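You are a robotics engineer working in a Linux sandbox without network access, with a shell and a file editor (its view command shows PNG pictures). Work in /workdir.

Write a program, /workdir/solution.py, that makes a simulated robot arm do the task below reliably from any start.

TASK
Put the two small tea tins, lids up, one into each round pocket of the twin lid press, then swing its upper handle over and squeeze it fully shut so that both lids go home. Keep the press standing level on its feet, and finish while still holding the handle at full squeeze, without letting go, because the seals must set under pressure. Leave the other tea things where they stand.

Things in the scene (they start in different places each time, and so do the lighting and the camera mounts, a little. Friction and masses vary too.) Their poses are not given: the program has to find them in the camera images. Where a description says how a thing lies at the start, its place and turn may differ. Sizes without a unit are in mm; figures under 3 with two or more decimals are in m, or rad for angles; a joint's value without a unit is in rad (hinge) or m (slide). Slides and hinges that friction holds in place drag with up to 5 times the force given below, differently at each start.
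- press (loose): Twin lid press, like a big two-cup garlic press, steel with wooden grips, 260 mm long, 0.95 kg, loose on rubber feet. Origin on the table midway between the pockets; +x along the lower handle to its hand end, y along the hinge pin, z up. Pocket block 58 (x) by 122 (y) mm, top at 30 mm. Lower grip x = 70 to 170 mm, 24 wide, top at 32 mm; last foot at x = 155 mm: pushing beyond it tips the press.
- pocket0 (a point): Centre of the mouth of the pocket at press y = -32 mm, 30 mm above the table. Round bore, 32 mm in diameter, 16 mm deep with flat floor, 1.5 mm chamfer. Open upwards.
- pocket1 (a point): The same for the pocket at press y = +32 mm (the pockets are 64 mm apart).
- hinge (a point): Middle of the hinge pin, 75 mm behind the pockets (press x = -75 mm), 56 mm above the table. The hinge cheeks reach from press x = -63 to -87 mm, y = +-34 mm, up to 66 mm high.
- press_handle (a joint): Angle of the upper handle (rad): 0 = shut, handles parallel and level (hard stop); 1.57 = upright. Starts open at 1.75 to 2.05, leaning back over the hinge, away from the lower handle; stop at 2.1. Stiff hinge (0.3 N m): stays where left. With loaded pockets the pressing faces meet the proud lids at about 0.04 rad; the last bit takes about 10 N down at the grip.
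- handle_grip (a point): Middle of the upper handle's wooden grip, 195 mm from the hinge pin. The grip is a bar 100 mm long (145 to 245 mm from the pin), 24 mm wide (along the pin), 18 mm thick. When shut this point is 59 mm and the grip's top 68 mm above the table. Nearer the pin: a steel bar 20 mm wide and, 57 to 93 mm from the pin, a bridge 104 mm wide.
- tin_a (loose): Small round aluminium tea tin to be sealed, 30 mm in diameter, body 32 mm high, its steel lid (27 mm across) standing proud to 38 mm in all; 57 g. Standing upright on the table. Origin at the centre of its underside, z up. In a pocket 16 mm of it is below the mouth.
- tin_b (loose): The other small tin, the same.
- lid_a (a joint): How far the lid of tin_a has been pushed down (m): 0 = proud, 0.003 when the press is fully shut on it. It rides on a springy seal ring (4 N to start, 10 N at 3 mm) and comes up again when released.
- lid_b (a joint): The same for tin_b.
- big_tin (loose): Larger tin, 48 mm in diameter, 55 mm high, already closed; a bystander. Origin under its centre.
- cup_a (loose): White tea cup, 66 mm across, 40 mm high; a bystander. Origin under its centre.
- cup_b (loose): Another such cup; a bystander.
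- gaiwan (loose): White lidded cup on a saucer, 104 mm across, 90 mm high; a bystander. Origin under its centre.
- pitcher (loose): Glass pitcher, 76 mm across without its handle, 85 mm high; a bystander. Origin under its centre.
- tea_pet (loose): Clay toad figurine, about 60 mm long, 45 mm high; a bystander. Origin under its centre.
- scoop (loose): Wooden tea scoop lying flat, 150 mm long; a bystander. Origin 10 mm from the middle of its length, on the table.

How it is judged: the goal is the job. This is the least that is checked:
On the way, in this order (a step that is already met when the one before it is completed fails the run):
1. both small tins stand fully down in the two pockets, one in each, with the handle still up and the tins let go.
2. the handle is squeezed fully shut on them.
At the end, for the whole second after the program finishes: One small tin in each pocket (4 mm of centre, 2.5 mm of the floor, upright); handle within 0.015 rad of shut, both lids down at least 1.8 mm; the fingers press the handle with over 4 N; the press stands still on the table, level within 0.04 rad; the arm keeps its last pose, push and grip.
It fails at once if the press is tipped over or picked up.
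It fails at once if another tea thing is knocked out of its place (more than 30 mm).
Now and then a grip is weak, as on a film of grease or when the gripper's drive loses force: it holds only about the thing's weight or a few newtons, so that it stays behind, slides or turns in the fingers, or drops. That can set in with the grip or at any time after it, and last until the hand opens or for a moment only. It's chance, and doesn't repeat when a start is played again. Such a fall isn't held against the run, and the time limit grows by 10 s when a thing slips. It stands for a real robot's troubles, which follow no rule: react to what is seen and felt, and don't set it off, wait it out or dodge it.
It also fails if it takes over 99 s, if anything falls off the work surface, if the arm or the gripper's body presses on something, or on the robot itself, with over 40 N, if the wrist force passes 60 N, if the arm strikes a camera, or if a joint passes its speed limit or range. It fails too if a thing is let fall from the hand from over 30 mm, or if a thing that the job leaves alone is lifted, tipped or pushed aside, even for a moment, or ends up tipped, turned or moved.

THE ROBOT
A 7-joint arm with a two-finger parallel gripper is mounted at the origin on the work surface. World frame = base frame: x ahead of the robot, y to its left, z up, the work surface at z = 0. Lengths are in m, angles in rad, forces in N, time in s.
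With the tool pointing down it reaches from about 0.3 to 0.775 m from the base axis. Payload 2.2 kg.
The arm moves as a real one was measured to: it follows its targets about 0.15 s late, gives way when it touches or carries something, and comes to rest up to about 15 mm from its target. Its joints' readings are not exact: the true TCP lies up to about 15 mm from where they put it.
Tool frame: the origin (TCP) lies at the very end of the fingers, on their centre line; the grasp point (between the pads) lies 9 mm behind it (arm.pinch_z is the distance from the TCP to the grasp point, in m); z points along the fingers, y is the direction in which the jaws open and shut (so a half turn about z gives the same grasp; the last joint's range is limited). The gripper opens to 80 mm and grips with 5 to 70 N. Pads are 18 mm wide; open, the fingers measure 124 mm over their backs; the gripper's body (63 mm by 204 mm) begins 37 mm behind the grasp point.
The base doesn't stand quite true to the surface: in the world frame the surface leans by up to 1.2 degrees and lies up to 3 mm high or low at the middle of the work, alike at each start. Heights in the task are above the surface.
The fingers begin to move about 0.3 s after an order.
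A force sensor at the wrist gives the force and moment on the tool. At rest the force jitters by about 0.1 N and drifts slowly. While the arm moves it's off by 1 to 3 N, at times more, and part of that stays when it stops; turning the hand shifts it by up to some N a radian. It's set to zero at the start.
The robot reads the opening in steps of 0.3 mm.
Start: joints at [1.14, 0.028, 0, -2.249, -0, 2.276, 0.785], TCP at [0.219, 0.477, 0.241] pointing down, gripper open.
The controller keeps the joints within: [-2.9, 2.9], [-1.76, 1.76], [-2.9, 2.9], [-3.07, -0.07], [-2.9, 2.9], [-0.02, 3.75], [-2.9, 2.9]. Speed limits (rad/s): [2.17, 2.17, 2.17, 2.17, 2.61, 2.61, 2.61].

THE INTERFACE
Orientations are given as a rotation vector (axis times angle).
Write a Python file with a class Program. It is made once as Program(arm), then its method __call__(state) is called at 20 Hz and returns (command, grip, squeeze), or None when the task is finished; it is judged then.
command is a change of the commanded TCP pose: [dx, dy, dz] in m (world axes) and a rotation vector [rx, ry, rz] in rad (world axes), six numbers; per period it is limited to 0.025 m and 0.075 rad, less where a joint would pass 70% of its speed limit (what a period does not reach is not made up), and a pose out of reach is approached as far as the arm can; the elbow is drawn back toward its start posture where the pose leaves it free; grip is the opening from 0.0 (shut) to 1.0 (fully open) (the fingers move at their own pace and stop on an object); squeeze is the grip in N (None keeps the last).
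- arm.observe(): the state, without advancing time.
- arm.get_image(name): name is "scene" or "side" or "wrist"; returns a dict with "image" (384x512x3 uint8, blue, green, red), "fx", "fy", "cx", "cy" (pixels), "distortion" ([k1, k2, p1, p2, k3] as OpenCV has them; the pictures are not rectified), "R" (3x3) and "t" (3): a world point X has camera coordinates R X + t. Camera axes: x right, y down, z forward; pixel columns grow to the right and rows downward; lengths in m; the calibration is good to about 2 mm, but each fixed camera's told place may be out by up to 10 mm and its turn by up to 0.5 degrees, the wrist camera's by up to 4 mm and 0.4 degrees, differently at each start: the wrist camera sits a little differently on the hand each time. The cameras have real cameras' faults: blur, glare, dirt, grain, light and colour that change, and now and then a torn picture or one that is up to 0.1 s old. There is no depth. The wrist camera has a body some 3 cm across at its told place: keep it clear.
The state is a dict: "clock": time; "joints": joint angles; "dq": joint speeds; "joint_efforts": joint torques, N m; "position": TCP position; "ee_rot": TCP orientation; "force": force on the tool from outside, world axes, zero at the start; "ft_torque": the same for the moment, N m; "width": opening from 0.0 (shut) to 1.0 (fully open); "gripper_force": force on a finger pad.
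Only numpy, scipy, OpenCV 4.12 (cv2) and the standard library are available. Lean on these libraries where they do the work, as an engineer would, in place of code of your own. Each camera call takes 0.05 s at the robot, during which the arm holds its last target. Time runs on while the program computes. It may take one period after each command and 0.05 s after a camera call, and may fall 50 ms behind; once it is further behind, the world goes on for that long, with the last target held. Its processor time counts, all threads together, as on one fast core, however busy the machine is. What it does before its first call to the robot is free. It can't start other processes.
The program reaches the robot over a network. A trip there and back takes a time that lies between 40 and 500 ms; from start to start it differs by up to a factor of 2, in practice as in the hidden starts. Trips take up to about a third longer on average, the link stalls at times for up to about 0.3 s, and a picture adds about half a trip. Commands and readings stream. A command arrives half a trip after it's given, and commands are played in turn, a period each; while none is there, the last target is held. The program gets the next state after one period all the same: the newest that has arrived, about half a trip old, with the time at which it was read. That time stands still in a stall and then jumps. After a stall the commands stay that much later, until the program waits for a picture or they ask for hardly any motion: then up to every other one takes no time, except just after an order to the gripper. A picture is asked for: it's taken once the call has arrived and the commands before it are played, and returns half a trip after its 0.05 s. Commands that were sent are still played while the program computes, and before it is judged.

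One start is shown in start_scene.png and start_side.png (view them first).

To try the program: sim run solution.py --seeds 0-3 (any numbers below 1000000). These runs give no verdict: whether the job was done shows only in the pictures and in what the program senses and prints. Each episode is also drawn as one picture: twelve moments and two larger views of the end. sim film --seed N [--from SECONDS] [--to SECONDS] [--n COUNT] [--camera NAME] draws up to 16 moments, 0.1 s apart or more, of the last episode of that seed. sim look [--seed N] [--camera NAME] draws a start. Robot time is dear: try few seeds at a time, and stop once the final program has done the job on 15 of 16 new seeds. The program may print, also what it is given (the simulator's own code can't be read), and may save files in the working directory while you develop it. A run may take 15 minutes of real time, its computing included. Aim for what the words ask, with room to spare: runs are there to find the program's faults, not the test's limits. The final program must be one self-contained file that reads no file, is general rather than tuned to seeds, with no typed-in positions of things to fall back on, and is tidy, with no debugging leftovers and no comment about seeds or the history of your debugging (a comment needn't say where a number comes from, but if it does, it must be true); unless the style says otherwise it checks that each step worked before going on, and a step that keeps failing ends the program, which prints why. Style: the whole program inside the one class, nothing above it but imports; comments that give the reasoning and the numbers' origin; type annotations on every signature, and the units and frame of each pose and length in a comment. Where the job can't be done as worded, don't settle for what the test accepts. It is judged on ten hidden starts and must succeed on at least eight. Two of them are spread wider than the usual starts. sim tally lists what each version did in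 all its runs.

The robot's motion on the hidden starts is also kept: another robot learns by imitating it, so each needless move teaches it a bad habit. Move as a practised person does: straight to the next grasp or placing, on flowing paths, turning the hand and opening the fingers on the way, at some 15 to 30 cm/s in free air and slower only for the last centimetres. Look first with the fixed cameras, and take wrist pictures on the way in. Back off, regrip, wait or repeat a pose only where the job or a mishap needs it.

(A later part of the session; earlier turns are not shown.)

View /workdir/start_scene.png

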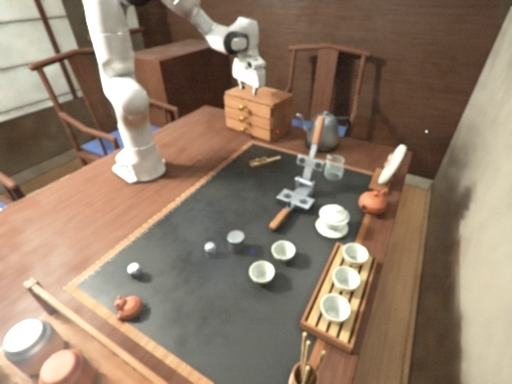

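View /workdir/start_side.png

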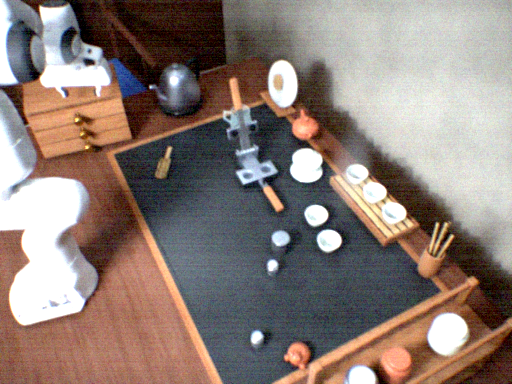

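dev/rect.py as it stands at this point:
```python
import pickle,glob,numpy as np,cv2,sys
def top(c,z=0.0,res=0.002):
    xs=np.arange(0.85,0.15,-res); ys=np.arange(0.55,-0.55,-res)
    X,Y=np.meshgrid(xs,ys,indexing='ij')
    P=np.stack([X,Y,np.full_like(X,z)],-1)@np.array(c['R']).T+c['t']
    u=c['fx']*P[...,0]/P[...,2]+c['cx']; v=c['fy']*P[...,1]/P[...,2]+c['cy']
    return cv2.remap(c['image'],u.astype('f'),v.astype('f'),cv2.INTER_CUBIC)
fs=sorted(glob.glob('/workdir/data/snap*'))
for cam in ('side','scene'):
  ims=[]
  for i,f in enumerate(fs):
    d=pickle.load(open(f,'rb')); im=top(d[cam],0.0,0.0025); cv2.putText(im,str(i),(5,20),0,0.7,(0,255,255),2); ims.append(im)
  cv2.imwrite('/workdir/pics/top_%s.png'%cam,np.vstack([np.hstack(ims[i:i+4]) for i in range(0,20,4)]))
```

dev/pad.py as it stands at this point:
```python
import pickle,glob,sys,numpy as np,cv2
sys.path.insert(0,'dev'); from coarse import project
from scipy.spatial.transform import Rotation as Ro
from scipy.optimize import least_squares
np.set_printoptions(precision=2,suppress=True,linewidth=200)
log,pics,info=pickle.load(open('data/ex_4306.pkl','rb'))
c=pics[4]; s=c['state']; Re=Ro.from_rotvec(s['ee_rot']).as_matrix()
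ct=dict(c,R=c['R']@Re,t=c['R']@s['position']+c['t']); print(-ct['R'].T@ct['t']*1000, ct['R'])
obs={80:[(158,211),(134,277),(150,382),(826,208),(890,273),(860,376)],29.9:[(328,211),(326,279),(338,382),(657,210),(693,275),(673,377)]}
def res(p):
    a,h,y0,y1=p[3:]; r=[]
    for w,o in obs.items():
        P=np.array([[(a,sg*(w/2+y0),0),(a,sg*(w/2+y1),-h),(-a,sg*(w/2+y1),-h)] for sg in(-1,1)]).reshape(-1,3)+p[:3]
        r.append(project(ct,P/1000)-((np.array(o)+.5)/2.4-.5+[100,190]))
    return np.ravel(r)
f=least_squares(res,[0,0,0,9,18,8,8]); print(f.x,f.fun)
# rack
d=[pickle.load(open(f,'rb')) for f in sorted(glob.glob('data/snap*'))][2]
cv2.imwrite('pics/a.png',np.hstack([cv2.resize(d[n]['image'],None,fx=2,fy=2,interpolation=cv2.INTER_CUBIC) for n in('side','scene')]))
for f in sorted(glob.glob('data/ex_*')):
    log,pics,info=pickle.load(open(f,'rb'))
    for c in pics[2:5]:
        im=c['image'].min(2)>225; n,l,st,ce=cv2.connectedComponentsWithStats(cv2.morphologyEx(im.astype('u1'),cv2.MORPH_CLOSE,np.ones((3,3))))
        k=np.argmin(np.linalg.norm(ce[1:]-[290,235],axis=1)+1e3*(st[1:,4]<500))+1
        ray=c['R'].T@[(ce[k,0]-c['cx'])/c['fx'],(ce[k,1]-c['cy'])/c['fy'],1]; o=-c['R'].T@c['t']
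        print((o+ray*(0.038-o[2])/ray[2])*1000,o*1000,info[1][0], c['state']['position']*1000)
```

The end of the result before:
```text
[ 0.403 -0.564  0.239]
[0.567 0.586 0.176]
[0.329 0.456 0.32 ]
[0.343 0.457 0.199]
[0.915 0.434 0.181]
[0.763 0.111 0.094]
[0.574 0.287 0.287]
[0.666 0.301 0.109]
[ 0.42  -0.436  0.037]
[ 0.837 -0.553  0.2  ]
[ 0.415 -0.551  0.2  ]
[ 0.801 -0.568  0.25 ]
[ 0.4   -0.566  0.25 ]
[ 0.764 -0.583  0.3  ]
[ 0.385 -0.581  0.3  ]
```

```bash
cd /workdir; cat > solution.py <<'E'
from typing import Any, Callable, Generator, Optional, Sequence

import cv2
import numpy as np
from scipy.interpolate import BSpline
from scipy.spatial.transform import Rotation


class Program:
    """Loads two tea tins into the twin lid press and holds the press squeezed shut.

    Units are m, rad, N and s, and the frame is the world's, unless a comment says otherwise.
    A hand pose is [x, y, z, yaw, lean]: the grasp point, the heading of the tool's x axis (the
    camera's side) and the turn about the jaws' axis that takes the fingertips toward that heading.
    A press pose is [x, y, z, yaw] of its origin, a tin's place is the middle of its underside.

    The fixed cameras place things to some 2 cm. Everything finer comes from the wrist camera,
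    which shares the arm's reading error, so that the error drops out close by.
    """

    Command = tuple[np.ndarray, float, float]
    Steps = Generator[Command, None, Any]
    View = dict[str, Any]

    class Failure(Exception):
        """A step that cannot be got to work."""

    # From the task (m; the press's parts in its own frame).
    TIN_RADIUS, TIN_BODY, LID_RADIUS, TIN_HEIGHT = 0.015, 0.032, 0.0135, 0.038
    BLOCK_X, BLOCK_Y, BLOCK_TOP = 0.029, 0.061, 0.030
    POCKET_Y, POCKET_DEPTH = 0.032, 0.016
    HINGE = np.array([-0.075, 0.0, 0.056])
    GRIP_RISE = 0.003  # the shut grip's middle is 59 mm high, the pin 56 mm
    STROKE = 0.080
    PERIOD = 0.05
    UP = np.array([0.0, 0.0, 1.0])

    # The area searched (x from, x to, y from, y to): the mat. Plan views have cells of CELL m.
    AREA = (0.24, 0.84, -0.50, 0.50)
    CELL = 0.0025

    # Upright at a pocket, the camera (75 mm off the tool's axis) would meet the open handle, and on
    # the other side the last joint runs out of range. Leaning 20 degrees away from the handle leaves
    # 2 cm of room and points the camera straight down.
    LEAN = 0.35
    HOLD_HEIGHT = 0.031  # grasp point over a tin's underside: the pads' corners stay 3 mm off the block
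    CARRY_HEIGHT = 0.15  # grasp point: a held tin passes 3 cm over the gaiwan
    HOLD_RADIUS = 0.221  # from the pin: the handle's end stays 12 mm off the palm, the push inside the last foot
    LAG = 0.23  # s from giving a target to reading it back, measured
    TRIES = 4

    def __init__(self, arm: Any) -> None:
        self.arm = arm
        self.state: dict[str, Any] = {}
        self.pose = np.zeros(5)  # the hand pose wanted now
        self.sent = (np.zeros(3), Rotation.identity())  # the TCP pose commanded so far
        self.trail: list[np.ndarray] = []  # recent [time, *pose]
        self.trim = np.zeros(6)  # shift and turn added to the wanted pose so that the arm gets there
        self.opening, self.squeeze = self.STROKE, 30.0
        self.mount = np.zeros(3)  # the wrist camera's true place less its told one, tool frame
        self.fixed: list[Program.View] = []  # the side and the scene view
        self.press_seen = np.zeros(4)  # press pose in the side view
        self.press = np.zeros(4)  # press pose as the arm has to reach for it
        self.press_known = False  # whether the wrist camera has seen it
        self.steps = self._job()

    def __call__(self, state: dict[str, Any]) -> Optional[Command]:
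        self.state = state
        try:
            return next(self.steps, None)
        except self.Failure as failure:
            print(f"Stopped: {failure}")
            return None

    # ------------------------------------------------------------------ the job

    def _job(self) -> Steps:
        turn = Rotation.from_rotvec(self.state["ee_rot"])
        heading = turn.apply([1.0, 0.0, 0.0])
        self.pose = np.r_[self._grasp_point(), np.arctan2(heading[1], heading[0]), 0.0]
        self.sent = (np.array(self.state["position"]), turn)
        tins, angle = self._survey()
        for side, tin in zip((-1.0, 1.0), tins):
            yield from self._load(tin, side)
        yield from self._shut(angle)
        print("Both tins are in, and the handle is held at full squeeze.")

    def _survey(self) -> tuple[list[np.ndarray], float]:
        """Finds the press; returns the tins' places, nearest to the press first, and the handle's angle."""
        for _ in range(self.TRIES):
            self.fixed = [self._picture("side"), self._picture("scene")]
            found = [self._find_press(view) for view in self.fixed]
            if min(score for _, score in found) < 1.2 or np.linalg.norm((found[0][0] - found[1][0])[:2]) > 0.05:
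                continue
            self.press_seen, self.press = found[0][0], found[0][0].copy()
            # Shift the scene view so that the two agree at the press.
            self.fixed[1]["t"] = self.fixed[1]["t"] + self.fixed[1]["R"] @ (found[1][0] - found[0][0])[:3]
            tins = self._find_tins()
            if len(tins) >= 2:
                tins = sorted(tins[:2], key=lambda tin: np.linalg.norm(tin - self.press[:3]))
                return tins, self._find_handle()
        raise self.Failure("the fixed cameras do not show the press and two tins")

    def _load(self, tin: np.ndarray, side: float) -> Steps:
        """Brings the tin seen at `tin` into the pocket on `side` (the sign of its press y)."""
        for _ in range(self.TRIES):
            if (yield from self._pick(tin)) and (yield from self._place(side)):
                return
            raise self.Failure("lost")
        raise self.Failure("a tin could not be brought into its pocket")

    def _pick(self, seen: np.ndarray) -> Steps:
        """Grasps the standing tin seen at `seen`; returns whether it is between the fingers."""
        yaw = self._clear_yaw(seen, self._facing(), np.pi)
        back = -self._heading(yaw)
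        # From 5 cm over the grasp and 2 cm back, the whole tin shows beyond the fingertips.
        over = seen + 0.02 * back + (self.HOLD_HEIGHT + 0.05) * self.UP
        yield from self._travel(np.r_[over, yaw, self.LEAN], opening=0.06)
        view = self._picture("wrist", calibrate=True)
        tin = self._locate_tin(view, seen)
        if tin is None:
            return False
        if not self.press_known:
            self.press[:3] = self.press_seen[:3] + tin - seen
        grasp = np.r_[tin + self.HOLD_HEIGHT * self.UP, yaw, self.LEAN]
        yield from self._glide([grasp + [0, 0, 0.035, 0, 0], grasp], speed=0.12)
        yield from self._settle(0.002)
        yield from self._close(35.0)
        return self._holds_tin()

    def _place(self, side: float) -> Steps:
        """Carries the held tin to its pocket and lets go; returns whether it stands in there."""
        yaw = self._clear_yaw(self._pocket(side, self.press_seen), self._facing(), 0.45)
        for attempt in range(self.TRIES):
            # From 25 mm up and 28 mm back, the camera sees the block's outline past the tin.
            over = self._pocket(side) + (self.POCKET_DEPTH + self.HOLD_HEIGHT + 0.025) * self.UP
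            over = np.r_[over - 0.028 * self._heading(yaw), yaw, self.LEAN]
            if attempt == 0:
                yield from self._travel(over, stop=lambda: not self._holds_tin())
            else:
                yield from self._glide([self.pose + [0, 0, 0.025, 0, 0], over], speed=0.12)
            if not self._holds_tin():
                return False
            view = self._picture("wrist")
            hang = self._locate_held_tin(view)
            if not self._locate_block(view) or hang is None:
                continue
            seated = np.r_[self._pocket(side) - hang, yaw, self.LEAN]
            if (yield from self._insert(seated)):
                yield from self._open(0.044)
                return self._is_seated(self._picture("wrist"), side)
        raise self.Failure("the tin does not go into its pocket")

    def _insert(self, seated: np.ndarray) -> Steps:
        """Lowers the held tin toward hand pose `seated` until it bears; returns whether that is deep in the bore."""
        mouth = seated + [0, 0, self.POCKET_DEPTH + 0.005, 0, 0]
        yield from self._glide([mouth + [0, 0, 0.012, 0, 0], mouth], speed=0.1)
        yield from self._settle(0.0008, axes=2)
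        rest = self._force()
        pose = mouth.copy()
        while pose[2] > seated[2] - 0.02:
            force = self._force() - rest
            if force[2] > 4.0:
                break
            pose[2] -= 0.025 * self.PERIOD
            pose[:2] += 0.0015 * self.PERIOD * force[:2]  # give way to the chamfer
            yield self._aim(pose, servo=np.linalg.norm(force) < 1.0)
        pose[2] = self._grasp_point()[2]
        yield self._aim(pose, servo=False)
        return pose[2] < seated[2] + self.POCKET_DEPTH / 2

    def _shut(self, angle: float) -> Steps:
        """Takes the handle, last seen at `angle`, swings it over and keeps it squeezed."""
        for _ in range(self.TRIES):
            angle = yield from self._take_handle(angle)
            if self._holds_handle() and (yield from self._swing()) and (yield from self._bear_down()):
                return
            raise self.Failure("lost handle")
        raise self.Failure("the handle could not be held shut")

    def _take_handle(self, angle: float) -> Steps:
        yaw = self._facing()
        lean = self._handle_lean(angle, angle)
        axis = self._attitude(yaw, lean).apply(self.UP)
        over = np.r_[self._on_handle(angle, self.HOLD_RADIUS) - 0.065 * axis, yaw, lean]
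        # Up in front of the handle, and over its end only once the fingers are higher than that.
        rise = np.r_[self._on_press([0.005, 0.0, 0.0])[:2], over[2] + 0.035, yaw, self.LEAN]
        clear = self.pose + [0, 0, 0.08, 0, 0]
        yield from self._glide([clear, rise - [0, 0, 0.07, 0, 0], rise, over + [0, 0, 0.025, 0, 0], over], opening=0.06)
        angle, shift = self._locate_handle(self._picture("wrist"), angle)
        self.press[:3] += shift
        grasp = np.r_[self._on_handle(angle, self.HOLD_RADIUS), yaw, lean]
        yield from self._glide([grasp - np.r_[0.045 * axis, 0, 0], grasp], speed=0.12)
        yield from self._settle(0.001)
        self.rest = self._force()
        yield from self._close(30.0)
        return angle

    def _handle_lean(self, start: float, angle: float) -> float:
        return -max(start - np.pi / 2, 0.0) * float(np.clip((angle - start + 0.9) / 0.9, 0, 1)) ** 2

    def _swing(self) -> Steps:
        start, radius = self._handle_polar(self.pose[:3])
        angle, aside, rate = start, 0.0, 0.0
        across = self._heading(self.press[3] + np.pi / 2)
        while angle > 0.06:
            if not self._holds_handle():
                return False
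            now = self._handle_polar(self._grasp_point())[0]
            force = self._force() - self.rest
            outward = np.cos(now) * self._heading(self.press[3]) + np.sin(now) * self.UP
            radius += 0.0012 * self.PERIOD * (force @ outward - 6.0 * np.sin(now))
            aside += 0.0012 * self.PERIOD * (force @ across)
            rate = min(rate + 0.8 * self.PERIOD, 0.6, 0.12 + 1.5 * (angle - 0.06))
            angle -= rate * self.PERIOD
            point = self._on_handle(angle, radius) + aside * across
            yield self._aim(np.r_[point, self.pose[3], self._handle_lean(start, angle)], servo=False)
        return True

    def _bear_down(self) -> Steps:
        self.squeeze = 70.0
        pose = self.pose.copy()
        steady = 0
        for _ in range(int(6.0 / self.PERIOD)):
            force = self._force() - self.rest
            pose[2] -= self.PERIOD * np.clip(0.0012 * (26.0 - force[2]), -0.02, 0.025)
            pose[:2] += self.PERIOD * 0.0008 * force[:2]
            yield self._aim(pose, servo=False)
            if not self._holds_handle():
                return False
            steady = steady + 1 if force[2] > 23.0 else 0
            if steady >= 10:
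                return True
        return False

    # ------------------------------------------------------------------ geometry

    @staticmethod
    def _heading(yaw: float) -> np.ndarray:
        return np.array([np.cos(yaw), np.sin(yaw), 0.0])

    @staticmethod
    def _attitude(yaw: float, lean: float) -> Rotation:
        return Rotation.from_euler("ZXY", [yaw, np.pi, lean])

    @staticmethod
    def _placed(poses: np.ndarray, points: np.ndarray) -> np.ndarray:
        """`points` (n, 3) of a thing's own frame at each of its `poses` (m, [x, y, z, yaw]): (m, n, 3)."""
        cos, sin = np.cos(poses[:, 3:]), np.sin(poses[:, 3:])
        x, y, z = points.T
        return poses[:, None, :3] + np.stack([cos * x - sin * y, sin * x + cos * y, 0 * cos + z], -1)

    def _on_press(self, point: Sequence[float], press: Optional[np.ndarray] = None) -> np.ndarray:
        """The world position of a point of the press's frame."""
        return self._placed((self.press if press is None else press)[None], np.array([point]))[0, 0]

    def _pocket(self, side: float, press: Optional[np.ndarray] = None) -> np.ndarray:
        """The middle of a pocket's floor."""
        return self._on_press([0.0, side * self.POCKET_Y, self.BLOCK_TOP - self.POCKET_DEPTH], press)

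    def _facing(self) -> float:
        """The hand's yaw with the jaws along the pin and the camera on the hinge's side."""
        return (self.press[3] + 1.5 * np.pi) % (2 * np.pi) - 0.5 * np.pi

    def _handle_points(self, angle: float, points: np.ndarray) -> np.ndarray:
        """Press-frame positions of `points` given as [from the pin, along the pin, off the grip's middle plane]."""
        return self.HINGE + Rotation.from_euler("y", -angle).apply(points + self.GRIP_RISE * self.UP)

    def _on_handle(self, angle: float, radius: float) -> np.ndarray:
        return self._on_press(self._handle_points(angle, np.array([radius, 0.0, 0.0])))

    def _handle_polar(self, point: np.ndarray) -> tuple[float, float]:
        """The angle at which the handle passes through `point`, and how far from the pin."""
        arm = point - self._on_press(self.HINGE)
        ahead = arm @ self._heading(self.press[3])
        radius = float(np.hypot(ahead, arm[2]))
        return float(np.arctan2(arm[2], ahead) - self.GRIP_RISE / radius), radius

    # ------------------------------------------------------------------ motion

    def _grasp_point(self) -> np.ndarray:
        return self.state["position"] - Rotation.from_rotvec(self.state["ee_rot"]).apply(self.UP) * self.arm.pinch_z

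    def _force(self) -> np.ndarray:
        return np.array(self.state["force"])

    def _gap(self) -> float:
        return self.state["width"] * self.STROKE

    def _holds_tin(self) -> bool:
        return 0.025 < self._gap() < 0.034  # by the body (30 mm) or the lid (27 mm)

    def _holds_handle(self) -> bool:
        return 0.021 < self._gap() < 0.027  # the grip is 24 mm wide

    def _aim(self, pose: np.ndarray, servo: bool = True) -> Command:
        """The command that heads for hand pose `pose`.

        With `servo`, the arm's standing error is integrated away. It is taken against the pose wanted
        LAG ago, and hardly along the motion or at speed, where it is mostly a matter of timing.
        """
        clock = self.state["clock"]
        stamp = max(clock, self.trail[-1][0] + self.PERIOD) if self.trail else clock
        self.trail = self.trail[-30:] + [np.r_[stamp, pose]]
        if servo and stamp - clock < 2 * self.PERIOD:  # not on the stale readings of a stall
            trail = np.array(self.trail).T
            early, due, late = np.array([np.interp(clock - self.LAG + np.array([-0.1, 0.0, 0.1]), trail[0], row)
                                         for row in trail[1:]]).T
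            velocity = (late - early)[:3] / 0.2
            miss = due[:3] - self._grasp_point()
            miss -= velocity * (miss @ velocity) / (velocity @ velocity + 0.005 ** 2)
            twist = (self._attitude(*due[3:]) * Rotation.from_rotvec(self.state["ee_rot"]).inv()).as_rotvec()
            gain = self.PERIOD / (1.0 + (np.linalg.norm(late - early) / 0.2 / 0.08) ** 2)
            self.trim += gain * np.r_[2.0 * miss, 1.0 * twist]
        self.pose = np.array(pose)
        turn = Rotation.from_rotvec(self.trim[3:]) * self._attitude(*pose[3:])
        tcp = pose[:3] + self.trim[:3] + turn.apply(self.UP) * self.arm.pinch_z
        change = np.r_[tcp - self.sent[0], (turn * self.sent[1].inv()).as_rotvec()]
        self.sent = (tcp, turn)
        return change, self.opening / self.STROKE, self.squeeze

    def _glide(self, corners: Sequence[np.ndarray], speed: float = 0.28, opening: Optional[float] = None,
               stop: Callable[[], bool] = bool) -> Steps:
        """Moves to the last hand pose of `corners`, rounding the others, or brakes early once `stop()`.

        `opening` is set after the first 5 cm, when the fingers are clear of what they held.
        """
        points = np.array([self.pose, *corners])
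        degree = min(2, len(corners))
        knots = np.r_[[0.0] * degree, np.linspace(0, 1, len(points) - degree + 1), [1.0] * degree]
        path = BSpline(knots, points, degree)(np.linspace(0, 1, 200))
        # A radian counts as 0.3 m, which keeps the wrist's joints under their speed limits.
        along = np.r_[0.0, np.cumsum(np.linalg.norm(np.diff(path, axis=0) * [1, 1, 1, 0.3, 0.3], axis=1))]
        done, rate, end = 0.0, 0.0, along[-1]
        while done < end:
            if stop():
                end = min(end, done + rate ** 2 / 2.0)
            rate = min(speed, rate + 0.8 * self.PERIOD, np.sqrt(2 * 0.4 * (end - done)) + 0.002)
            done = min(done + rate * self.PERIOD, end)
            if opening is not None and done > min(0.05, end / 2):
                self.opening = opening
            yield self._aim(np.array([np.interp(done, along, column) for column in path.T]))

    def _travel(self, goal: np.ndarray, opening: Optional[float] = None, stop: Callable[[], bool] = bool) -> Steps:
        """Goes to hand pose `goal` in one arc over the tea things."""
        first, last = self.pose.copy(), goal.copy()
        first[2], last[2] = max(first[2], self.CARRY_HEIGHT), max(last[2], self.CARRY_HEIGHT)
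        corners = [first, last, goal]
        forward = self._heading(self.press[3])
        if (first[:3] - self.press[:3]) @ forward < -0.03 or first[2] > 0.2:
            # Coming from behind the press: pass the open handle (0.3 m high) aside or above.
            way = (last - first) / np.linalg.norm((last - first)[:2])
            corners = [last, goal]
            reach = [self._on_press([x, 0.0, 0.0])[:2] - first[:2] for x in (-0.2, -0.07)]
            room = min(abs(way[0] * r[1] - way[1] * r[0]) for r in reach)
            passing = [first + way * (r @ way[:2] + extra) for r, extra in zip(reach, (-0.12, 0.12))]
            for corner in passing:
                corner[2] = 0.35 if room < 0.19 else first[2]
            corners = passing + corners
        yield from self._glide(corners, opening=opening, stop=stop)

    def _settle(self, tolerance: float, axes: int = 3) -> Steps:
        """Holds the pose until the grasp point is within `tolerance` of it along the first `axes` axes."""
        for count in range(int(1.5 / self.PERIOD)):
            if count >= 3 and np.linalg.norm((self.pose[:3] - self._grasp_point())[:axes]) < tolerance:
                return
            yield self._aim(self.pose)

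    def _close(self, squeeze: float) -> Steps:
        self.opening, self.squeeze = 0.0, squeeze
        gaps = [self._gap()]
        for _ in range(int(2.0 / self.PERIOD)):
            yield self._aim(self.pose, servo=self._gap() > 0.04)
            gaps.append(self._gap())
            if len(gaps) > 3 and gaps[-1] < gaps[0] - 0.003 and gaps[-3] - gaps[-1] < 0.0005 \
                    and (self.state["gripper_force"] > 2.0 or gaps[-1] < 0.002):
                return

    def _open(self, opening: float) -> Steps:
        self.opening = opening
        for _ in range(int(1.5 / self.PERIOD)):
            yield self._aim(self.pose, servo=False)
            if self._gap() > opening - 0.008:
                return

    # ------------------------------------------------------------------ pictures

    def _picture(self, name: str, calibrate: bool = False) -> View:
        """A camera's picture and calibration, with its log brightness, its orangeness and the camera's place."""
        view = dict(self.arm.get_image(name))
        self.state = self.arm.observe()
        image = cv2.GaussianBlur(view["image"].astype(np.float32), (0, 0), 0.7)
        view["grey"] = cv2.transform(image, np.full((1, 3), 1 / 3))
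        view["light"] = np.log(view["grey"] + 15.0)
        view["orange"] = (image[..., 2] - image[..., 0]) / (view["grey"] + 20.0)
        view["R"], view["t"] = np.array(view["R"]), np.array(view["t"])
        if name == "wrist":
            # The hand's pose at the exposure follows from the camera's, through its told mounting.
            if not hasattr(self, "tool_to_camera"):
                pass
            turn = Rotation.from_euler("ZX", [np.pi / 2, 0.0]) * Rotation.from_euler("x", -0.3484)
            view["tool_R"] = view["R"].T @ turn.as_matrix().T
            view["tcp"] = -view["R"].T @ view["t"] - view["tool_R"] @ [0.075, -0.0187, -0.0922]
            if calibrate:
                self._fit_mount(view)
            view["t"] = view["t"] - view["R"] @ view["tool_R"] @ self.mount
        view["eye"] = -view["R"].T @ view["t"]
        return view

    @staticmethod
    def _project(view: View, points: np.ndarray) -> np.ndarray:
        """Pixels of world `points` (..., 3); cv2.projectPoints is slow on this many, as it adds Jacobians."""
        seen = (points @ view["R"].T + view["t"]).astype(np.float32)
        x, y = seen[..., 0] / seen[..., 2], seen[..., 1] / seen[..., 2]
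        k1, k2, p1, p2, k3 = (float(k) for k in view["distortion"])
        r2 = np.minimum(x * x + y * y, 1.5)
        radial = 1 + r2 * (k1 + r2 * (k2 + r2 * k3))
        return np.stack([view["fx"] * (x * radial + 2 * p1 * x * y + p2 * (r2 + 2 * x * x)) + view["cx"],
                         view["fy"] * (y * radial + 2 * p2 * x * y + p1 * (r2 + 2 * y * y)) + view["cy"]], -1)

    @staticmethod
    def _read(image: np.ndarray, pixels: np.ndarray) -> np.ndarray:
        return cv2.remap(image, pixels.astype(np.float32), None, cv2.INTER_LINEAR, borderMode=cv2.BORDER_REPLICATE)

    def _sample(self, view: View, channel: str, points: np.ndarray) -> np.ndarray:
        return self._read(view[channel], self._project(view, points))

    def _contrast(self, view: View, channel: str, points: np.ndarray, outward: np.ndarray, width: float) -> np.ndarray:
        """The channel `width` pixels inside an outline's `points` (m, n, 3) less that outside them."""
        pixels = self._project(view, points)
        step = self._project(view, points + 0.001 * outward) - pixels
        step *= width / np.linalg.norm(step, axis=-1, keepdims=True)
        return self._read(view[channel], pixels - step) - self._read(view[channel], pixels + step)

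    @staticmethod
    def _lattice(*axes: Sequence[float]) -> np.ndarray:
        return np.stack(np.meshgrid(*axes, indexing="ij"), -1).reshape(-1, len(axes))

    def _climb(self, score: Callable[[np.ndarray], np.ndarray], start: np.ndarray, basis: np.ndarray,
               steps: Sequence[float]) -> tuple[np.ndarray, float]:
        """Pattern search along the rows of `basis`; `score` rates a whole batch of guesses at once."""
        moves = self._lattice(*[(0.0, -1.0, 1.0)] * len(basis)) @ basis
        for step in steps:
            for _ in range(6):
                scores = score(start + step * moves)
                start = start + step * moves[scores.argmax()]
                if scores.argmax() == 0:
                    break
        return start, float(scores.max())

    # ------------------------------------------------------------------ coarse search

    def _plan(self, view: View, channel: str, height: float, area: Sequence[float], blur: float) -> np.ndarray:
        """The picture laid flat on the level plane at `height` (rows along x), blurred by `blur` cells."""
        x, y = np.meshgrid(np.arange(*area[:2], self.CELL), np.arange(*area[2:], self.CELL), indexing="ij")
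        return cv2.GaussianBlur(self._sample(view, channel, np.stack([x, y, 0 * x + height], -1)), (0, 0), blur)

    def _ring(self, plan: np.ndarray, radius: float) -> np.ndarray:
        """For each cell, the values of 16 cells on a circle round it, sorted."""
        turns = np.arange(16) * np.pi / 8
        shifts = radius / self.CELL * np.c_[np.cos(turns), np.sin(turns)]
        return np.sort([cv2.warpAffine(plan, np.c_[np.eye(2), shift], plan.shape[::-1], borderMode=cv2.BORDER_REPLICATE)
                        for shift in shifts], axis=0)

    def _peaks(self, plan: np.ndarray, area: Sequence[float], count: int, apart: int) -> tuple[np.ndarray, np.ndarray]:
        """The places (x, y) and values of the highest local maxima of a plan view."""
        cells = np.argwhere(plan == cv2.dilate(plan, np.ones((apart, apart))))
        values = plan[tuple(cells.T)]
        best = np.argsort(-values)[:count]
        return cells[best] * self.CELL + [area[0], area[2]], values[best]

    def _press_match(self, view: View, poses: np.ndarray) -> np.ndarray:
        """Correlation with a bright block with two dark pockets, plus that with an orange lower grip (2 at best)."""
        points = self._lattice(np.arange(-28, 190, 4), np.arange(-72, 73, 4), [30])  # mm, press frame
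        x, y = points[:, 0], np.abs(points[:, 1])
        off_pocket = np.hypot(x, y - 32)
        block = (np.abs(x) < 27) & (y < 59) & (off_pocket > 18)
        dark = (off_pocket < 13) | ((y > 66) & (x < 40)) | ((x > 44) & (x < 56) & (y > 20))
        grip = (x > 74) & (x < 166) & (y < 9)
        plain = ((x > 74) & (y > 22) & (y < 32)) | ((x > 180) & (y < 30)) | ((np.abs(x) < 28) & (y < 9))
        total = np.zeros(len(poses))
        for channel, high, low in (("light", block, dark), ("orange", grip, plain)):
            model = high[high | low] - high[high | low].mean()
            seen = self._sample(view, channel, self._placed(poses, points[high | low] / 1000))
            total += seen @ model / (len(model) * model.std() * np.hypot(seen.std(axis=1), 0.03))
        return total

    def _find_press(self, view: View) -> tuple[np.ndarray, float]:
        """The press's pose and its match: every two dark spots 64 mm apart are tried as its pockets."""
        plan = self._plan(view, "light", self.BLOCK_TOP, self.AREA, 1.2)
        spots, _ = self._peaks(self._ring(plan, 0.022)[3:11].mean(0) - cv2.GaussianBlur(plan, (0, 0), 2), self.AREA, 80, 7)
        apart = spots[:, None] - spots[None]
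        i, j = np.nonzero(np.abs(np.linalg.norm(apart, axis=2) - 2 * self.POCKET_Y) < 0.014)
        if not len(i):
            return np.zeros(4), 0.0
        poses = np.c_[(spots[i] + spots[j]) / 2, 0 * i, np.arctan2(apart[i, j, 1], apart[i, j, 0]) + np.pi / 2]
        basis = np.diag([1.0, 1.0, 0.0, 9.0])[[0, 1, 3]]
        return max((self._climb(lambda guesses: self._press_match(view, guesses), pose, basis, (0.004, 0.002, 0.001))
                    for pose in poses[np.argsort(-self._press_match(view, poses))[:3]]), key=lambda found: found[1])

    def _lid_map(self, view: View, height: float, area: Sequence[float], radius: float = 0.023) -> np.ndarray:
        """How much each cell looks like a lid: colourless, and brighter than nearly all of a circle round it."""
        plan = self._plan(view, "light", height, area, 1.2)
        tint = self._plan(view, "orange", height, area, 2.0)
        excess = cv2.GaussianBlur(plan, (0, 0), 1.5) - self._ring(plan, radius)[-3:].mean(0)
        return np.maximum(excess, 0) * np.clip(1.5 - np.abs(tint - np.median(tint)) / 0.25, 0, 1)

    def _find_tins(self) -> list[np.ndarray]:
        """Likely places of standing tins, best first. The side view leads: glare can blind the other."""
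        side, scene = (self._lid_map(view, self.TIN_HEIGHT, self.AREA) for view in self.fixed)
        scene = cv2.dilate(scene, cv2.getStructuringElement(cv2.MORPH_ELLIPSE, (15, 15)))
        spots, values = self._peaks(side * np.sqrt(scene + 0.15), self.AREA, 12, 15)
        tins = []
        for spot, value in zip(spots, values):
            x, y, _ = Rotation.from_euler("z", -self.press_seen[3]).apply(np.r_[spot, 0.0] - self.press_seen[:3])
            if value > 0.08 and not (-0.1 < x < 0.04 and abs(y) < 0.07 or 0 < x < 0.175 and abs(y) < 0.02):
                tins.append(np.r_[spot, 0.0])
        self.values = values
        return tins

    def _find_handle(self) -> float:
        """The open handle's angle: where both fixed views show an orange bar, with none beside it or past its end."""
        bar = self._lattice(np.linspace(0.15, 0.24, 16), (-0.005, 0.005), (0.0,))
        beside = np.r_[bar * [1, 5, 1], self._lattice((0.125, 0.135, 0.255, 0.265), (-0.005, 0.0, 0.005), (0.0,))]
        angles = np.arange(1.7, 2.11, 0.01)
        scores = np.zeros(len(angles))
        for points, sign in ((bar, 1.0), (beside, -1.0)):
            world = np.array([self._placed(self.press_seen[None], self._handle_points(a, points))[0] for a in angles])
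            scores += sign * sum(self._sample(view, "orange", world).mean(1) for view in self.fixed)
        return float(angles[scores.argmax()])

    def _clear_yaw(self, tin: np.ndarray, wanted: float, leeway: float) -> float:
        """The yaw near `wanted` at which the hand best clears its neighbours when it holds a tin at `tin`.

        A point counts as taken as far as both fixed views show something there that stands out from the mat.
        """
        # Tool frame, from the grasp point: round the opened fingers, and 12 mm under the body.
        fingers = self._lattice((-0.016, 0.0, 0.016), (-0.056, -0.046, -0.036, 0.036, 0.046, 0.056), (-0.005, -0.02))
        body = self._lattice((-0.03, -0.015, 0.0, 0.015), np.arange(-0.115, 0.116, 0.01), (-0.025,))
        outline = np.array([[-0.05, 0.0, -0.24], [0.0, -0.105, -0.07], [0.0, 0.105, -0.07]])  # the wrist, the body's ends
        near_press = leeway < 1.0
        local = self._attitude(0.0, self.LEAN).apply(np.r_[body if near_press else np.r_[fingers, body], outline])
        local = local[np.hypot(local[:, 0], local[:, 1]) > (0.075 if near_press else 0.033)]
        turns = np.linspace(-leeway, leeway, 2 * int(leeway / 0.085) + 1)
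        poses = np.c_[np.tile(tin + self.HOLD_HEIGHT * self.UP, (len(turns), 1)), wanted + turns]
        points = self._placed(poses, local)
        for view in self.fixed:
            if "thing" not in view:
                mat = np.log(cv2.medianBlur(view["grey"].astype(np.uint8), 71).astype(np.float32) + 15.0)
                tint = cv2.medianBlur((view["orange"] * 100 + 100).clip(0, 255).astype(np.uint8), 71) / 100 - 1
                view["thing"] = np.clip(np.maximum((view["light"] - mat - 0.1) / 0.2,
                                                   (view["orange"] - tint - 0.15) / 0.2), 0, 1).astype(np.float32)
        taken = np.minimum(*(self._sample(view, "thing", points[:, :-3]) for view in self.fixed)).sum(1)
        # A rack stands 6 cm beyond the mat's right edge, and the last joint ends at 2.9 rad.
        overhang = np.maximum(self.AREA[2] - 0.025 - points[:, -3:, 1].min(1), 0.0)
        last_joint = np.pi / 4 + np.arctan2(tin[1], tin[0]) - poses[:, 3]
        cost = taken + 1000 * overhang + 100 * (np.abs(last_joint) > 2.6) + 2.0 * np.abs(turns)
        self.cost = cost
        return float(poses[cost.argmin(), 3])

    # ------------------------------------------------------------------ fine fits in the wrist picture

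    def _fit_mount(self, view: View) -> None:
        """Finds where the camera really sits from the edges of the two black pads.

        In wrist pictures a pad measures 17.2 mm across, 14.5 mm along the finger and 8.5 mm in thickness.
        """
        share = np.linspace(0.12, 0.88, 10)[:, None]
        edges = []  # mm, tool frame: points, the direction off the pad, and whether it is brighter there for sure
        for sign in (-1.0, 1.0):
            inner, outer = sign * (500 * self._gap() + np.array([0.5, 8.5]))
            for start, end, outward, sure in (([8.6, outer, 0], [8.6, outer, -14.5], [0, sign, 0], 1),
                                              ([8.6, outer, -14.5], [-8.6, outer, -14.5], [0, sign, 0], 1),
                                              ([8.6, inner, 0], [8.6, outer + 4 * sign, 0], [1, 0, 1], 0),
                                              ([-8.6, inner, -14.5], [-8.6, outer, -14.5], [-1, 0, -1], 0)):
                edges.append(np.c_[start + share * np.subtract(end, start), np.tile([*outward, sure], (len(share), 1))])
        edges = np.concatenate(edges)

        def score(mounts: np.ndarray, width: float = 1.2) -> np.ndarray:
            points = (edges[:, :3] / 1000 - mounts[:, None]) @ view["tool_R"].T + view["tcp"]
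            step = np.tanh(self._contrast(view, "light", points, edges[:, 3:6] @ view["tool_R"].T, width) / 0.6)
            return np.where(edges[:, 6] > 0, -step, np.abs(step)).mean(1)

        guesses = self._lattice(*[np.linspace(-0.005, 0.005, 11)] * 3)
        self.mount, self.mscore = self._climb(score, guesses[score(guesses, 2.0).argmax()], np.eye(3), (0.0005, 0.0002))

    def _fit_lid(self, view: View, tin: np.ndarray, spread: float) -> tuple[np.ndarray, float]:
        """Fits a standing tin, guessed to within `spread` sideways; its apparent size gives its distance.

        The bright top's outline is the lid's rim, or the body's shoulder where that shows beyond it.
        """
        turns = np.arange(48) * np.pi / 24
        outward = np.c_[np.cos(turns), np.sin(turns), 0 * turns]
        sight = tin + self.TIN_HEIGHT * self.UP - view["eye"]
        sight /= -sight[2]
        lid = self.LID_RADIUS * outward + self.TIN_HEIGHT * self.UP
        shoulder = self.TIN_RADIUS * outward + self.TIN_BODY * self.UP
        centre = self._project(view, tin + self.TIN_HEIGHT * self.UP)
        reach = [np.linalg.norm(self._project(view, tin + rim) - centre, axis=1) for rim in (lid, shoulder)]
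        outline = np.where((reach[1] > reach[0])[:, None], shoulder, lid)

        def score(tins: np.ndarray, width: float = 1.3) -> np.ndarray:
            return np.tanh(self._contrast(view, "grey", tins[:, None] + outline, outward, width) / 90).mean(1)

        basis = np.array([[1.0, 0.0, 0.0], [0.0, 1.0, 0.0], 3 * sight])
        aside = np.arange(-spread, spread + 1e-6, 0.001)
        guesses = tin + self._lattice(aside, aside, np.linspace(-0.005, 0.005, 5)) @ basis
        return self._climb(score, guesses[score(guesses, 3.0).argmax()], basis, (0.0006, 0.0003, 0.0001))

    def _locate_tin(self, view: View, guess: np.ndarray) -> Optional[np.ndarray]:
        """The place of the tin that stands within 4 cm of `guess`, if there is one."""
        area = (guess[0] - 0.065, guess[0] + 0.065, guess[1] - 0.065, guess[1] + 0.065)
        spots, _ = self._peaks(self._lid_map(view, guess[2] + self.TIN_HEIGHT, area, 0.021), area, 3, 11)
        fits = [self._fit_lid(view, np.r_[spot, guess[2]], 0.005) for spot in spots
                if np.linalg.norm(spot - guess[:2]) < 0.04]
        tin, score = max(fits, key=lambda fit: fit[1], default=(guess, 0.0))
        return tin if score > 0.25 else None

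    def _locate_held_tin(self, view: View) -> Optional[np.ndarray]:
        """The way from the grasp point to the held tin's underside, at the wanted attitude."""
        grasp = view["tcp"] - view["tool_R"][:, 2] * self.arm.pinch_z
        tin, score = self._fit_lid(view, grasp - self.HOLD_HEIGHT * self.UP, 0.006)
        return tin - grasp if score > 0.2 else None

    def _locate_block(self, view: View) -> bool:
        """Updates the press's pose from the outline of its block's top, leaving out where the bars join it."""
        outline = np.concatenate([
            np.c_[self._lattice(xs, ys, [self.BLOCK_TOP]), np.tile(outward, (len(xs) * len(ys), 1))]
            for sign in (-1.0, 1.0) for xs, ys, outward in (
                (np.linspace(-0.026, 0.026, 22), [sign * self.BLOCK_Y], [0, sign, 0]),
                ([-self.BLOCK_X], sign * np.linspace(0.028, 0.058, 12), [-1, 0, 0]),
                ([self.BLOCK_X], sign * np.linspace(0.013, 0.058, 16), [1, 0, 0]))])
        outward = Rotation.from_euler("z", self.press[3]).apply(outline[:, 3:])

        def score(poses: np.ndarray, width: float = 1.3) -> np.ndarray:
            return np.tanh(self._contrast(view, "grey", self._placed(poses, outline[:, :3]), outward, width) / 70).mean(1)

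        sight = self._on_press([0.0, 0.0, self.BLOCK_TOP]) - view["eye"]
        basis = np.array([[1.0, 0, 0, 0], [0, 1.0, 0, 0], [*(-2 * sight / sight[2]), 0], [0, 0, 0, 15.0]])
        aside = np.arange(-0.024, 0.025, 0.004)
        guesses = self.press + self._lattice(aside, aside, (-0.004, 0.0, 0.004), (-0.004, 0.0, 0.004)) @ basis
        pose, _ = self._climb(lambda poses: score(poses, 4.0), guesses[score(guesses, 8.0).argmax()], basis, (0.002, 0.001))
        pose, match = self._climb(score, pose, basis, (0.0006, 0.0003, 0.0001))
        self.bscore = match
        if match > 0.2:
            self.press, self.press_known = pose, True
        return match > 0.2

    def _is_seated(self, view: View, side: float) -> bool:
        """Whether a lid shows where that of a tin standing on the pocket's floor belongs."""
        tin, score = self._fit_lid(view, self._pocket(side), 0.008)
        miss = tin - self._pocket(side)
        return score > 0.1 and np.linalg.norm(miss[:2]) < 0.005 and miss[2] < 0.009

    def _locate_handle(self, view: View, angle: float) -> tuple[float, np.ndarray]:
        """Fits the wooden grip's outline; returns the handle's angle and how far the press's pose is out."""
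        corners = self._lattice((0.148, 0.242), (-0.009, 0.009), (-0.006, 0.006))
        corners = np.concatenate([corners + shift for shift in 0.003 * np.r_[np.eye(3), -np.eye(3)]])  # bevelled by 3 mm

        def score(guesses: np.ndarray, width: float = 1.5) -> np.ndarray:
            rims = []
            for turn, aside, outward in guesses:
                points = self._handle_points(turn, corners + [outward, aside, 0.0])
                hull = cv2.convexHull(self._project(view, self._placed(self.press[None], points)[0]).astype(np.float32))[:, 0]
                hull = np.r_[hull, hull[:1]]
                along = np.r_[0.0, np.cumsum(np.linalg.norm(np.diff(hull, axis=0), axis=1))]
                rims.append([np.interp(np.linspace(0, along[-1], 80, endpoint=False), along, row) for row in hull.T])
            rims = np.transpose(rims, (0, 2, 1))
            normal = (np.roll(rims, -1, 1) - np.roll(rims, 1, 1))[..., ::-1] * [1, -1]
            normal *= width / np.linalg.norm(normal, axis=-1, keepdims=True)
            step = self._read(view["orange"], rims - normal) - self._read(view["orange"], rims + normal)
            return np.tanh(step / 0.4).mean(1) - 0.03 * (guesses[:, 2] / 0.005) ** 2

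        guesses = self._lattice(angle + np.arange(-0.15, 0.151, 0.025), np.arange(-0.015, 0.016, 0.005), [0.0])
        basis = np.diag([4.0, 1.0, 1.0])
        fit, _ = self._climb(lambda g: score(g, 5.0), guesses[score(guesses, 10.0).argmax()], basis, (0.002,))
        fit, self.hscore = self._climb(score, fit, basis, (0.001, 0.0004))
        self.hfit = fit
        return float(fit[0]), self._on_press(self._handle_points(fit[0], np.array([fit[2], fit[1], 0.0]))) - self._on_handle(fit[0], 0.0)
E
cat > dev/off.py <<'E'
import pickle,glob,sys,time,importlib,numpy as np,cv2
sys.path.insert(0,'/workdir'); import solution
from scipy.spatial.transform import Rotation as Ro
np.set_printoptions(precision=1,suppress=True,linewidth=220)
class Arm:
    pinch_z=.0088
    def __init__(s): s.d={}; s.state=None
    def get_image(s,n): return s.d[n]
    def observe(s): return s.state
def mk(): a=Arm(); return a,solution.Program(a)
def pic(P,c,**k):
    P.arm.d[c['name']]=c; P.arm.state=c['state']; return P._picture(c['name'],**k)
def dots(P,v,im,pts,col=(0,0,255),s=2):
    for u in P._project(v,pts).reshape(-1,2): cv2.circle(im,tuple(int(round(((x+.5)*s-.5)*8)) for x in u),8,col,-1,cv2.LINE_AA,3)
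def big(v,s=2): return cv2.resize(v['image'],None,fx=s,fy=s,interpolation=cv2.INTER_CUBIC)
def circ(c,r,n=24): a=np.arange(n)*2*np.pi/n; return c+r*np.c_[np.cos(a),np.sin(a),0*a]
def tile(ims,n,f):
    ims=list(ims)
    while len(ims)%n: ims.append(ims[0]*0)
    cv2.imwrite(f,np.vstack([np.hstack(ims[i:i+n]) for i in range(0,len(ims),n)]))
E
cat > dev/t1.py <<'E'
from off import *
M=[];ims=[]
for k,f in enumerate(sorted(glob.glob('data/snap*'))):
    d=pickle.load(open(f,'rb')); a,P=mk(); a.d=d; a.state=d['state']; t=time.process_time()
    tins,ang=P._survey(); t1=time.process_time()
    ys=[P._clear_yaw(x,P._facing(),np.pi) for x in tins]+[P._clear_yaw(P._pocket(s),P._facing(),.45) for s in(-1,1)]; t2=time.process_time()
    v=P._picture('wrist',calibrate=True); M.append(P.mount*1000)
    print(k,np.round(P.values[:4]*100),np.ravel(tins)*1000,'%.2f'%ang,np.degrees(np.array(ys)-P._facing()),P.mount*1000,'%.2f'%P.mscore,'%.2f %.2f %.2f'%(t1-t,t2-t1,time.process_time()-t2), (v['tcp']-d['state']['position'])*1000)
    s=P.fixed[0]; im=big(s,1)
    for x,y in zip(tins+[P._pocket(-1),P._pocket(1)],ys):
        r=P._attitude(y,P.LEAN); g=x+[0,0,.031]
        pts=g+r.apply([[-.019,-.102,-.037],[-.019,.102,-.037],[.019,.102,-.037],[.019,-.102,-.037]]); cv2.polylines(im,[P._project(s,pts).astype('i')],True,(0,255,0))
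        dots(P,s,im,g+r.apply([[0,.04,0],[0,-.04,0]]),s=1)
    dots(P,s,im,np.array([P._on_handle(ang,r) for r in(.145,.245)]),(255,0,0),1)
    ims.append(im[40:,80:450])
print(np.mean(M,0),np.std(M,0)); tile(ims,5,'pics/a.png')
ims=[]
for f in sorted(glob.glob('data/ex_*')):
    log,pics,info=pickle.load(open(f,'rb')); a,P=mk(); a.d={'side':pics[0],'scene':pics[1]}; a.state=log[0][0]
    tins,ang=P._survey()
    for c in pics[2:5]:
        v=pic(P,c,calibrate=True); t=time.process_time(); x=P._locate_tin(v,np.r_[info[1][0],0]); print('tin',x*1000,P._fit_lid(v,x,.001)[1],P.mount*1000,'%.2f'%P.mscore,time.process_time()-t)
    im=big(v); dots(P,v,im,circ(x+[0,0,.038],.0135)); ims.append(im)
    for c in pics[6:8]:
        v=pic(P,c); t=time.process_time(); P._locate_block(v); print('block',P.press*1000,P.bscore,P.press_seen*1000,time.process_time()-t)
    im=big(v)
    for s in(-1,1): dots(P,v,im,circ(P._pocket(s)+[0,0,.016],.0175)); dots(P,v,im,np.array([P._on_press([x,s*.061,.03]) for x in(-.029,.029)]))
    ims.append(im)
    for c in pics[10:12]:
        v=pic(P,c); t=time.process_time(); r=P._locate_handle(v,ang); print('handle',ang,P.hfit*1000,P.hscore,time.process_time()-t)
    im=big(v); dots(P,v,im,P._placed(P.press[None],P._handle_points(r[0],P._lattice((.145,.245),(-.012,.012),(-.009,.009))))[0]+r[1]); ims.append(im)
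tile([i[100:768,200:860] for i in ims],3,'pics/b.png')
E
python3 dev/t1.py
```

```text
0 [97. 87. 23. 20.] [ 590.  -232.5    0.   515.  -365.     0. ] 1.86 [ 25.   25.  -10.3 -25.8] [-0.3  2.5  4.5] 0.58 0.13 0.02 0.02 [-0.1  0.1  0. ]
1 [88. 51. 10.  9.] [ 572.5 -360.     0.   440.  -410.     0. ] 1.87 [  0.  -35.   25.8  25.8] [-2.1 -0.3  5.4] 0.72 0.13 0.02 0.02 [-0.1  0.1  0. ]
2 [80. 68. 10.  8.] [ 640.  -312.5    0.   552.5 -367.5    0. ] 1.96 [ 0.   0.  25.8  0. ] [ 1.1 -0.7  3.3] 0.45 0.12 0.02 0.02 [-0.1  0.1  0. ]
3 [70. 67.  7.  6.] [ 502.5 -302.5    0.   552.5 -415.     0. ] 2.04 [ 0.   5.  20.6  0. ] [ 0.6 -1.7  4.7] 0.49 0.12 0.02 0.02 [-0.1  0.1  0. ]
4 [87. 72. 13.  9.] [ 380.  -287.5    0.   460.  -360.     0. ] 1.88 [ 15.    0.   25.8 -20.6] [-1.5  1.   4.5] 0.61 0.12 0.01 0.02 [-0.1  0.1  0. ]
5 [65. 27.  8.  6.] [ 340.  -242.5    0.   612.5 -362.5    0. ] 1.74 [  0.    0.   25.8 -25.8] [-3.2 -2.   0.9] 0.76 0.12 0.02 0.02 [-0.1  0.1  0. ]
6 [61. 56. 10.  6.] [ 540.  -322.5    0.   492.5 -405.     0. ] 1.96 [ 5.   0.  20.6  0. ] [-2.2 -0.2  0.5] 0.74 0.12 0.02 0.02 [-0.1  0.1  0. ]
7 [114. 112.  13.   9.] [ 440.  -312.5    0.   575.  -382.5    0. ] 2.10 [  0.    0.   25.8 -25.8] [-0.2 -3.3  4.5] 0.45 0.12 0.02 0.02 [-0.1  0.1  0. ]
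8 [55. 45. 10. 10.] [ 425.  -337.5    0.   477.5 -417.5    0. ] 2.05 [  0.  -45.   25.8 -10.3] [-0.5  1.1  4.4] 0.57 0.13 0.02 0.02 [-0.1  0.1  0. ]
9 [94. 56. 15.  7.] [ 610.  -285.     0.   330.  -352.5    0. ] 1.90 [  0.    5.   10.3 -10.3] [1.2 2.  1.5] 0.72 0.12 0.02 0.02 [-0.1  0.1  0. ]
10 [85. 48.  9.  6.] [ 595.  -367.5    0.   485.  -407.5    0. ] 1.83 [  0.  -20.   20.6   0. ] [ 1.8 -1.5  2.2] 0.71 0.14 0.02 0.02 [-0.1  0.1  0. ]
11 [84. 66.  8.  6.] [ 480.  -250.     0.   537.5 -340.     0. ] 2.00 [ 0.   0.  25.8  0. ] [-1.  -2.5  4. ] 0.61 0.12 0.02 0.02 [-0.1  0.1  0. ]
12 [131.  97.  11.  10.] [ 482.5 -190.     0.   532.5 -427.5    0. ] 1.85 [-10.   45.   25.8 -25.8] [-2.5 -0.8  5.2] 0.77 0.12 0.02 0.02 [-0.1  0.1  0. ]
13 [92. 86. 17. 15.] [ 572.5 -220.     0.   507.5 -325.     0. ] 1.88 [-55.    0.   25.8  -5.2] [-0.9 -2.8  4.9] 0.85 0.13 0.02 0.02 [-0.1  0.1  0. ]
14 [116.  84.  13.   9.] [ 557.5 -235.     0.   440.  -335.     0. ] 1.94 [65.   0.  25.8 -5.2] [-2.   2.5  5.2] 0.70 0.13 0.02 0.02 [-0.1  0.1  0. ]
15 [75. 38. 17.  8.] [ 515.  -227.5    0.   467.5 -362.5    0. ] 1.97 [-90.    0.   15.5 -15.5] [ 0.8 -2.   3.5] 0.79 0.13 0.02 0.02 [-0.1  0.1  0. ]
16 [74. 66. 12.  9.] [ 550.  -315.     0.   352.5 -360.     0. ] 1.85 [ 0.   0.   0.  25.8] [ 0.8 -0.3  5.2] 0.68 0.13 0.02 0.02 [-0.1  0.1  0. ]
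17 [60. 44.  9.  8.] [ 582.5 -272.5    0.   347.5 -275.     0. ] 1.94 [ 0.   0.  25.8 -5.2] [-0.3  1.8  3.5] 0.62 0.13 0.02 0.01 [-0.1  0.1  0. ]
18 [57. 51.  7.  5.] [ 557.5 -185.     0.   465.  -265.     0. ] 2.08 [-20.  -10.   25.8   0. ] [ 1.  -1.5  5.8] 0.67 0.12 0.02 0.01 [-0.1  0.1  0. ]
19 [89. 83. 11. 10.] [ 595. -350.    0.  320. -395.    0.] 1.89 [ 0.  40.  10.3 -5.2] [-4.2  0.5  5.8] 0.63 0.12 0.02 0.01 [-0.1  0.1  0. ]
[-0.7 -0.4  4. ] [1.6 1.7 1.5]
tin [ 544.7 -321.7   -0.9] 0.8259350657463074 [-2.  -1.  -0.4] 0.67 0.0076051180000007435
tin [ 544.6 -322.3   -1.2] 0.8291657567024231 [-2.  -1.  -0.3] 0.71 0.006646117999999923
tin [ 546.  -322.8   -0.3] 0.6715822219848633 [-2.  -1.  -0.3] 0.69 0.00623447700000046
block [ 586.9  168.9   -1.4 4311.6] 0.9662497639656067 [ 571.   168.5    0.  4335.6] 0.022364645999999766
block [ 587.5  169.9   -0.8 4310.1] 0.9403627514839172 [ 571.   168.5    0.  4335.6] 0.0212656649999996
handle 1.9800000000000002 [1914.   -3.   -3.] 0.4253931681632996 0.024352478000000843
handle 1.9800000000000002 [1914.   -5.   -1.] 0.42106943373680117 0.02952465400000026
tin [ 610.8 -374.    -0.3] 0.8374066352844238 [-4.1 -1.2  1.8] 0.63 0.006678567999999885
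tin [ 610.5 -374.4    0.3] 0.8515486717224121 [-4.3 -1.2  1.8] 0.61 0.006662787999999864
tin [ 611.1 -374.5    1.2] 0.7842127680778503 [-3.5 -2.   1. ] 0.59 0.005899986999999385
block [ 605.6  167.9   -1.4 4554. ] 0.920409619808197 [ 598.2  174.8    0.  4584. ] 0.02013707199999981
block [ 605.9  168.8   -0.4 4554. ] 0.8360462784767151 [ 598.2  174.8    0.  4584. ] 0.021394793999999884
handle 1.75 [1759.6   -5.4   -3.2] 0.37148389636230467 0.03168378700000041
handle 1.75 [1754.    -6.    -3.6] 0.4120576224784851 0.02685677099999939
tin [ 567.8 -392.1    3.9] 0.8155278563499451 [-1.  -2.5  5.3] 0.36 0.01435542699999992
tin [ 568.4 -393.4    1.5] 0.5852611660957336 [-1.6 -1.5  6.4] 0.53 0.01080906199999987
tin [ 568.2 -391.5    5.7] 0.5942968726158142 [ 0.2 -3.5  4.3] 0.42 0.0061760969999999915
block [ 611.6  -24.2    3.2 4242.3] 0.9594785571098328 [ 615.2  -13.7    0.  4257.3] 0.02216108600000055
block [ 612.3  -23.3    3.8 4240.8] 0.9598141312599182 [ 615.2  -13.7    0.  4257.3] 0.022518028000000356
handle 2.1000000000000005 [2032.4   -4.4   -2.6] 0.39444808505821227 0.026986470999999845
handle 2.1000000000000005 [2038.    -4.    -4.6] 0.3286628384189606 0.029070073999999835
```

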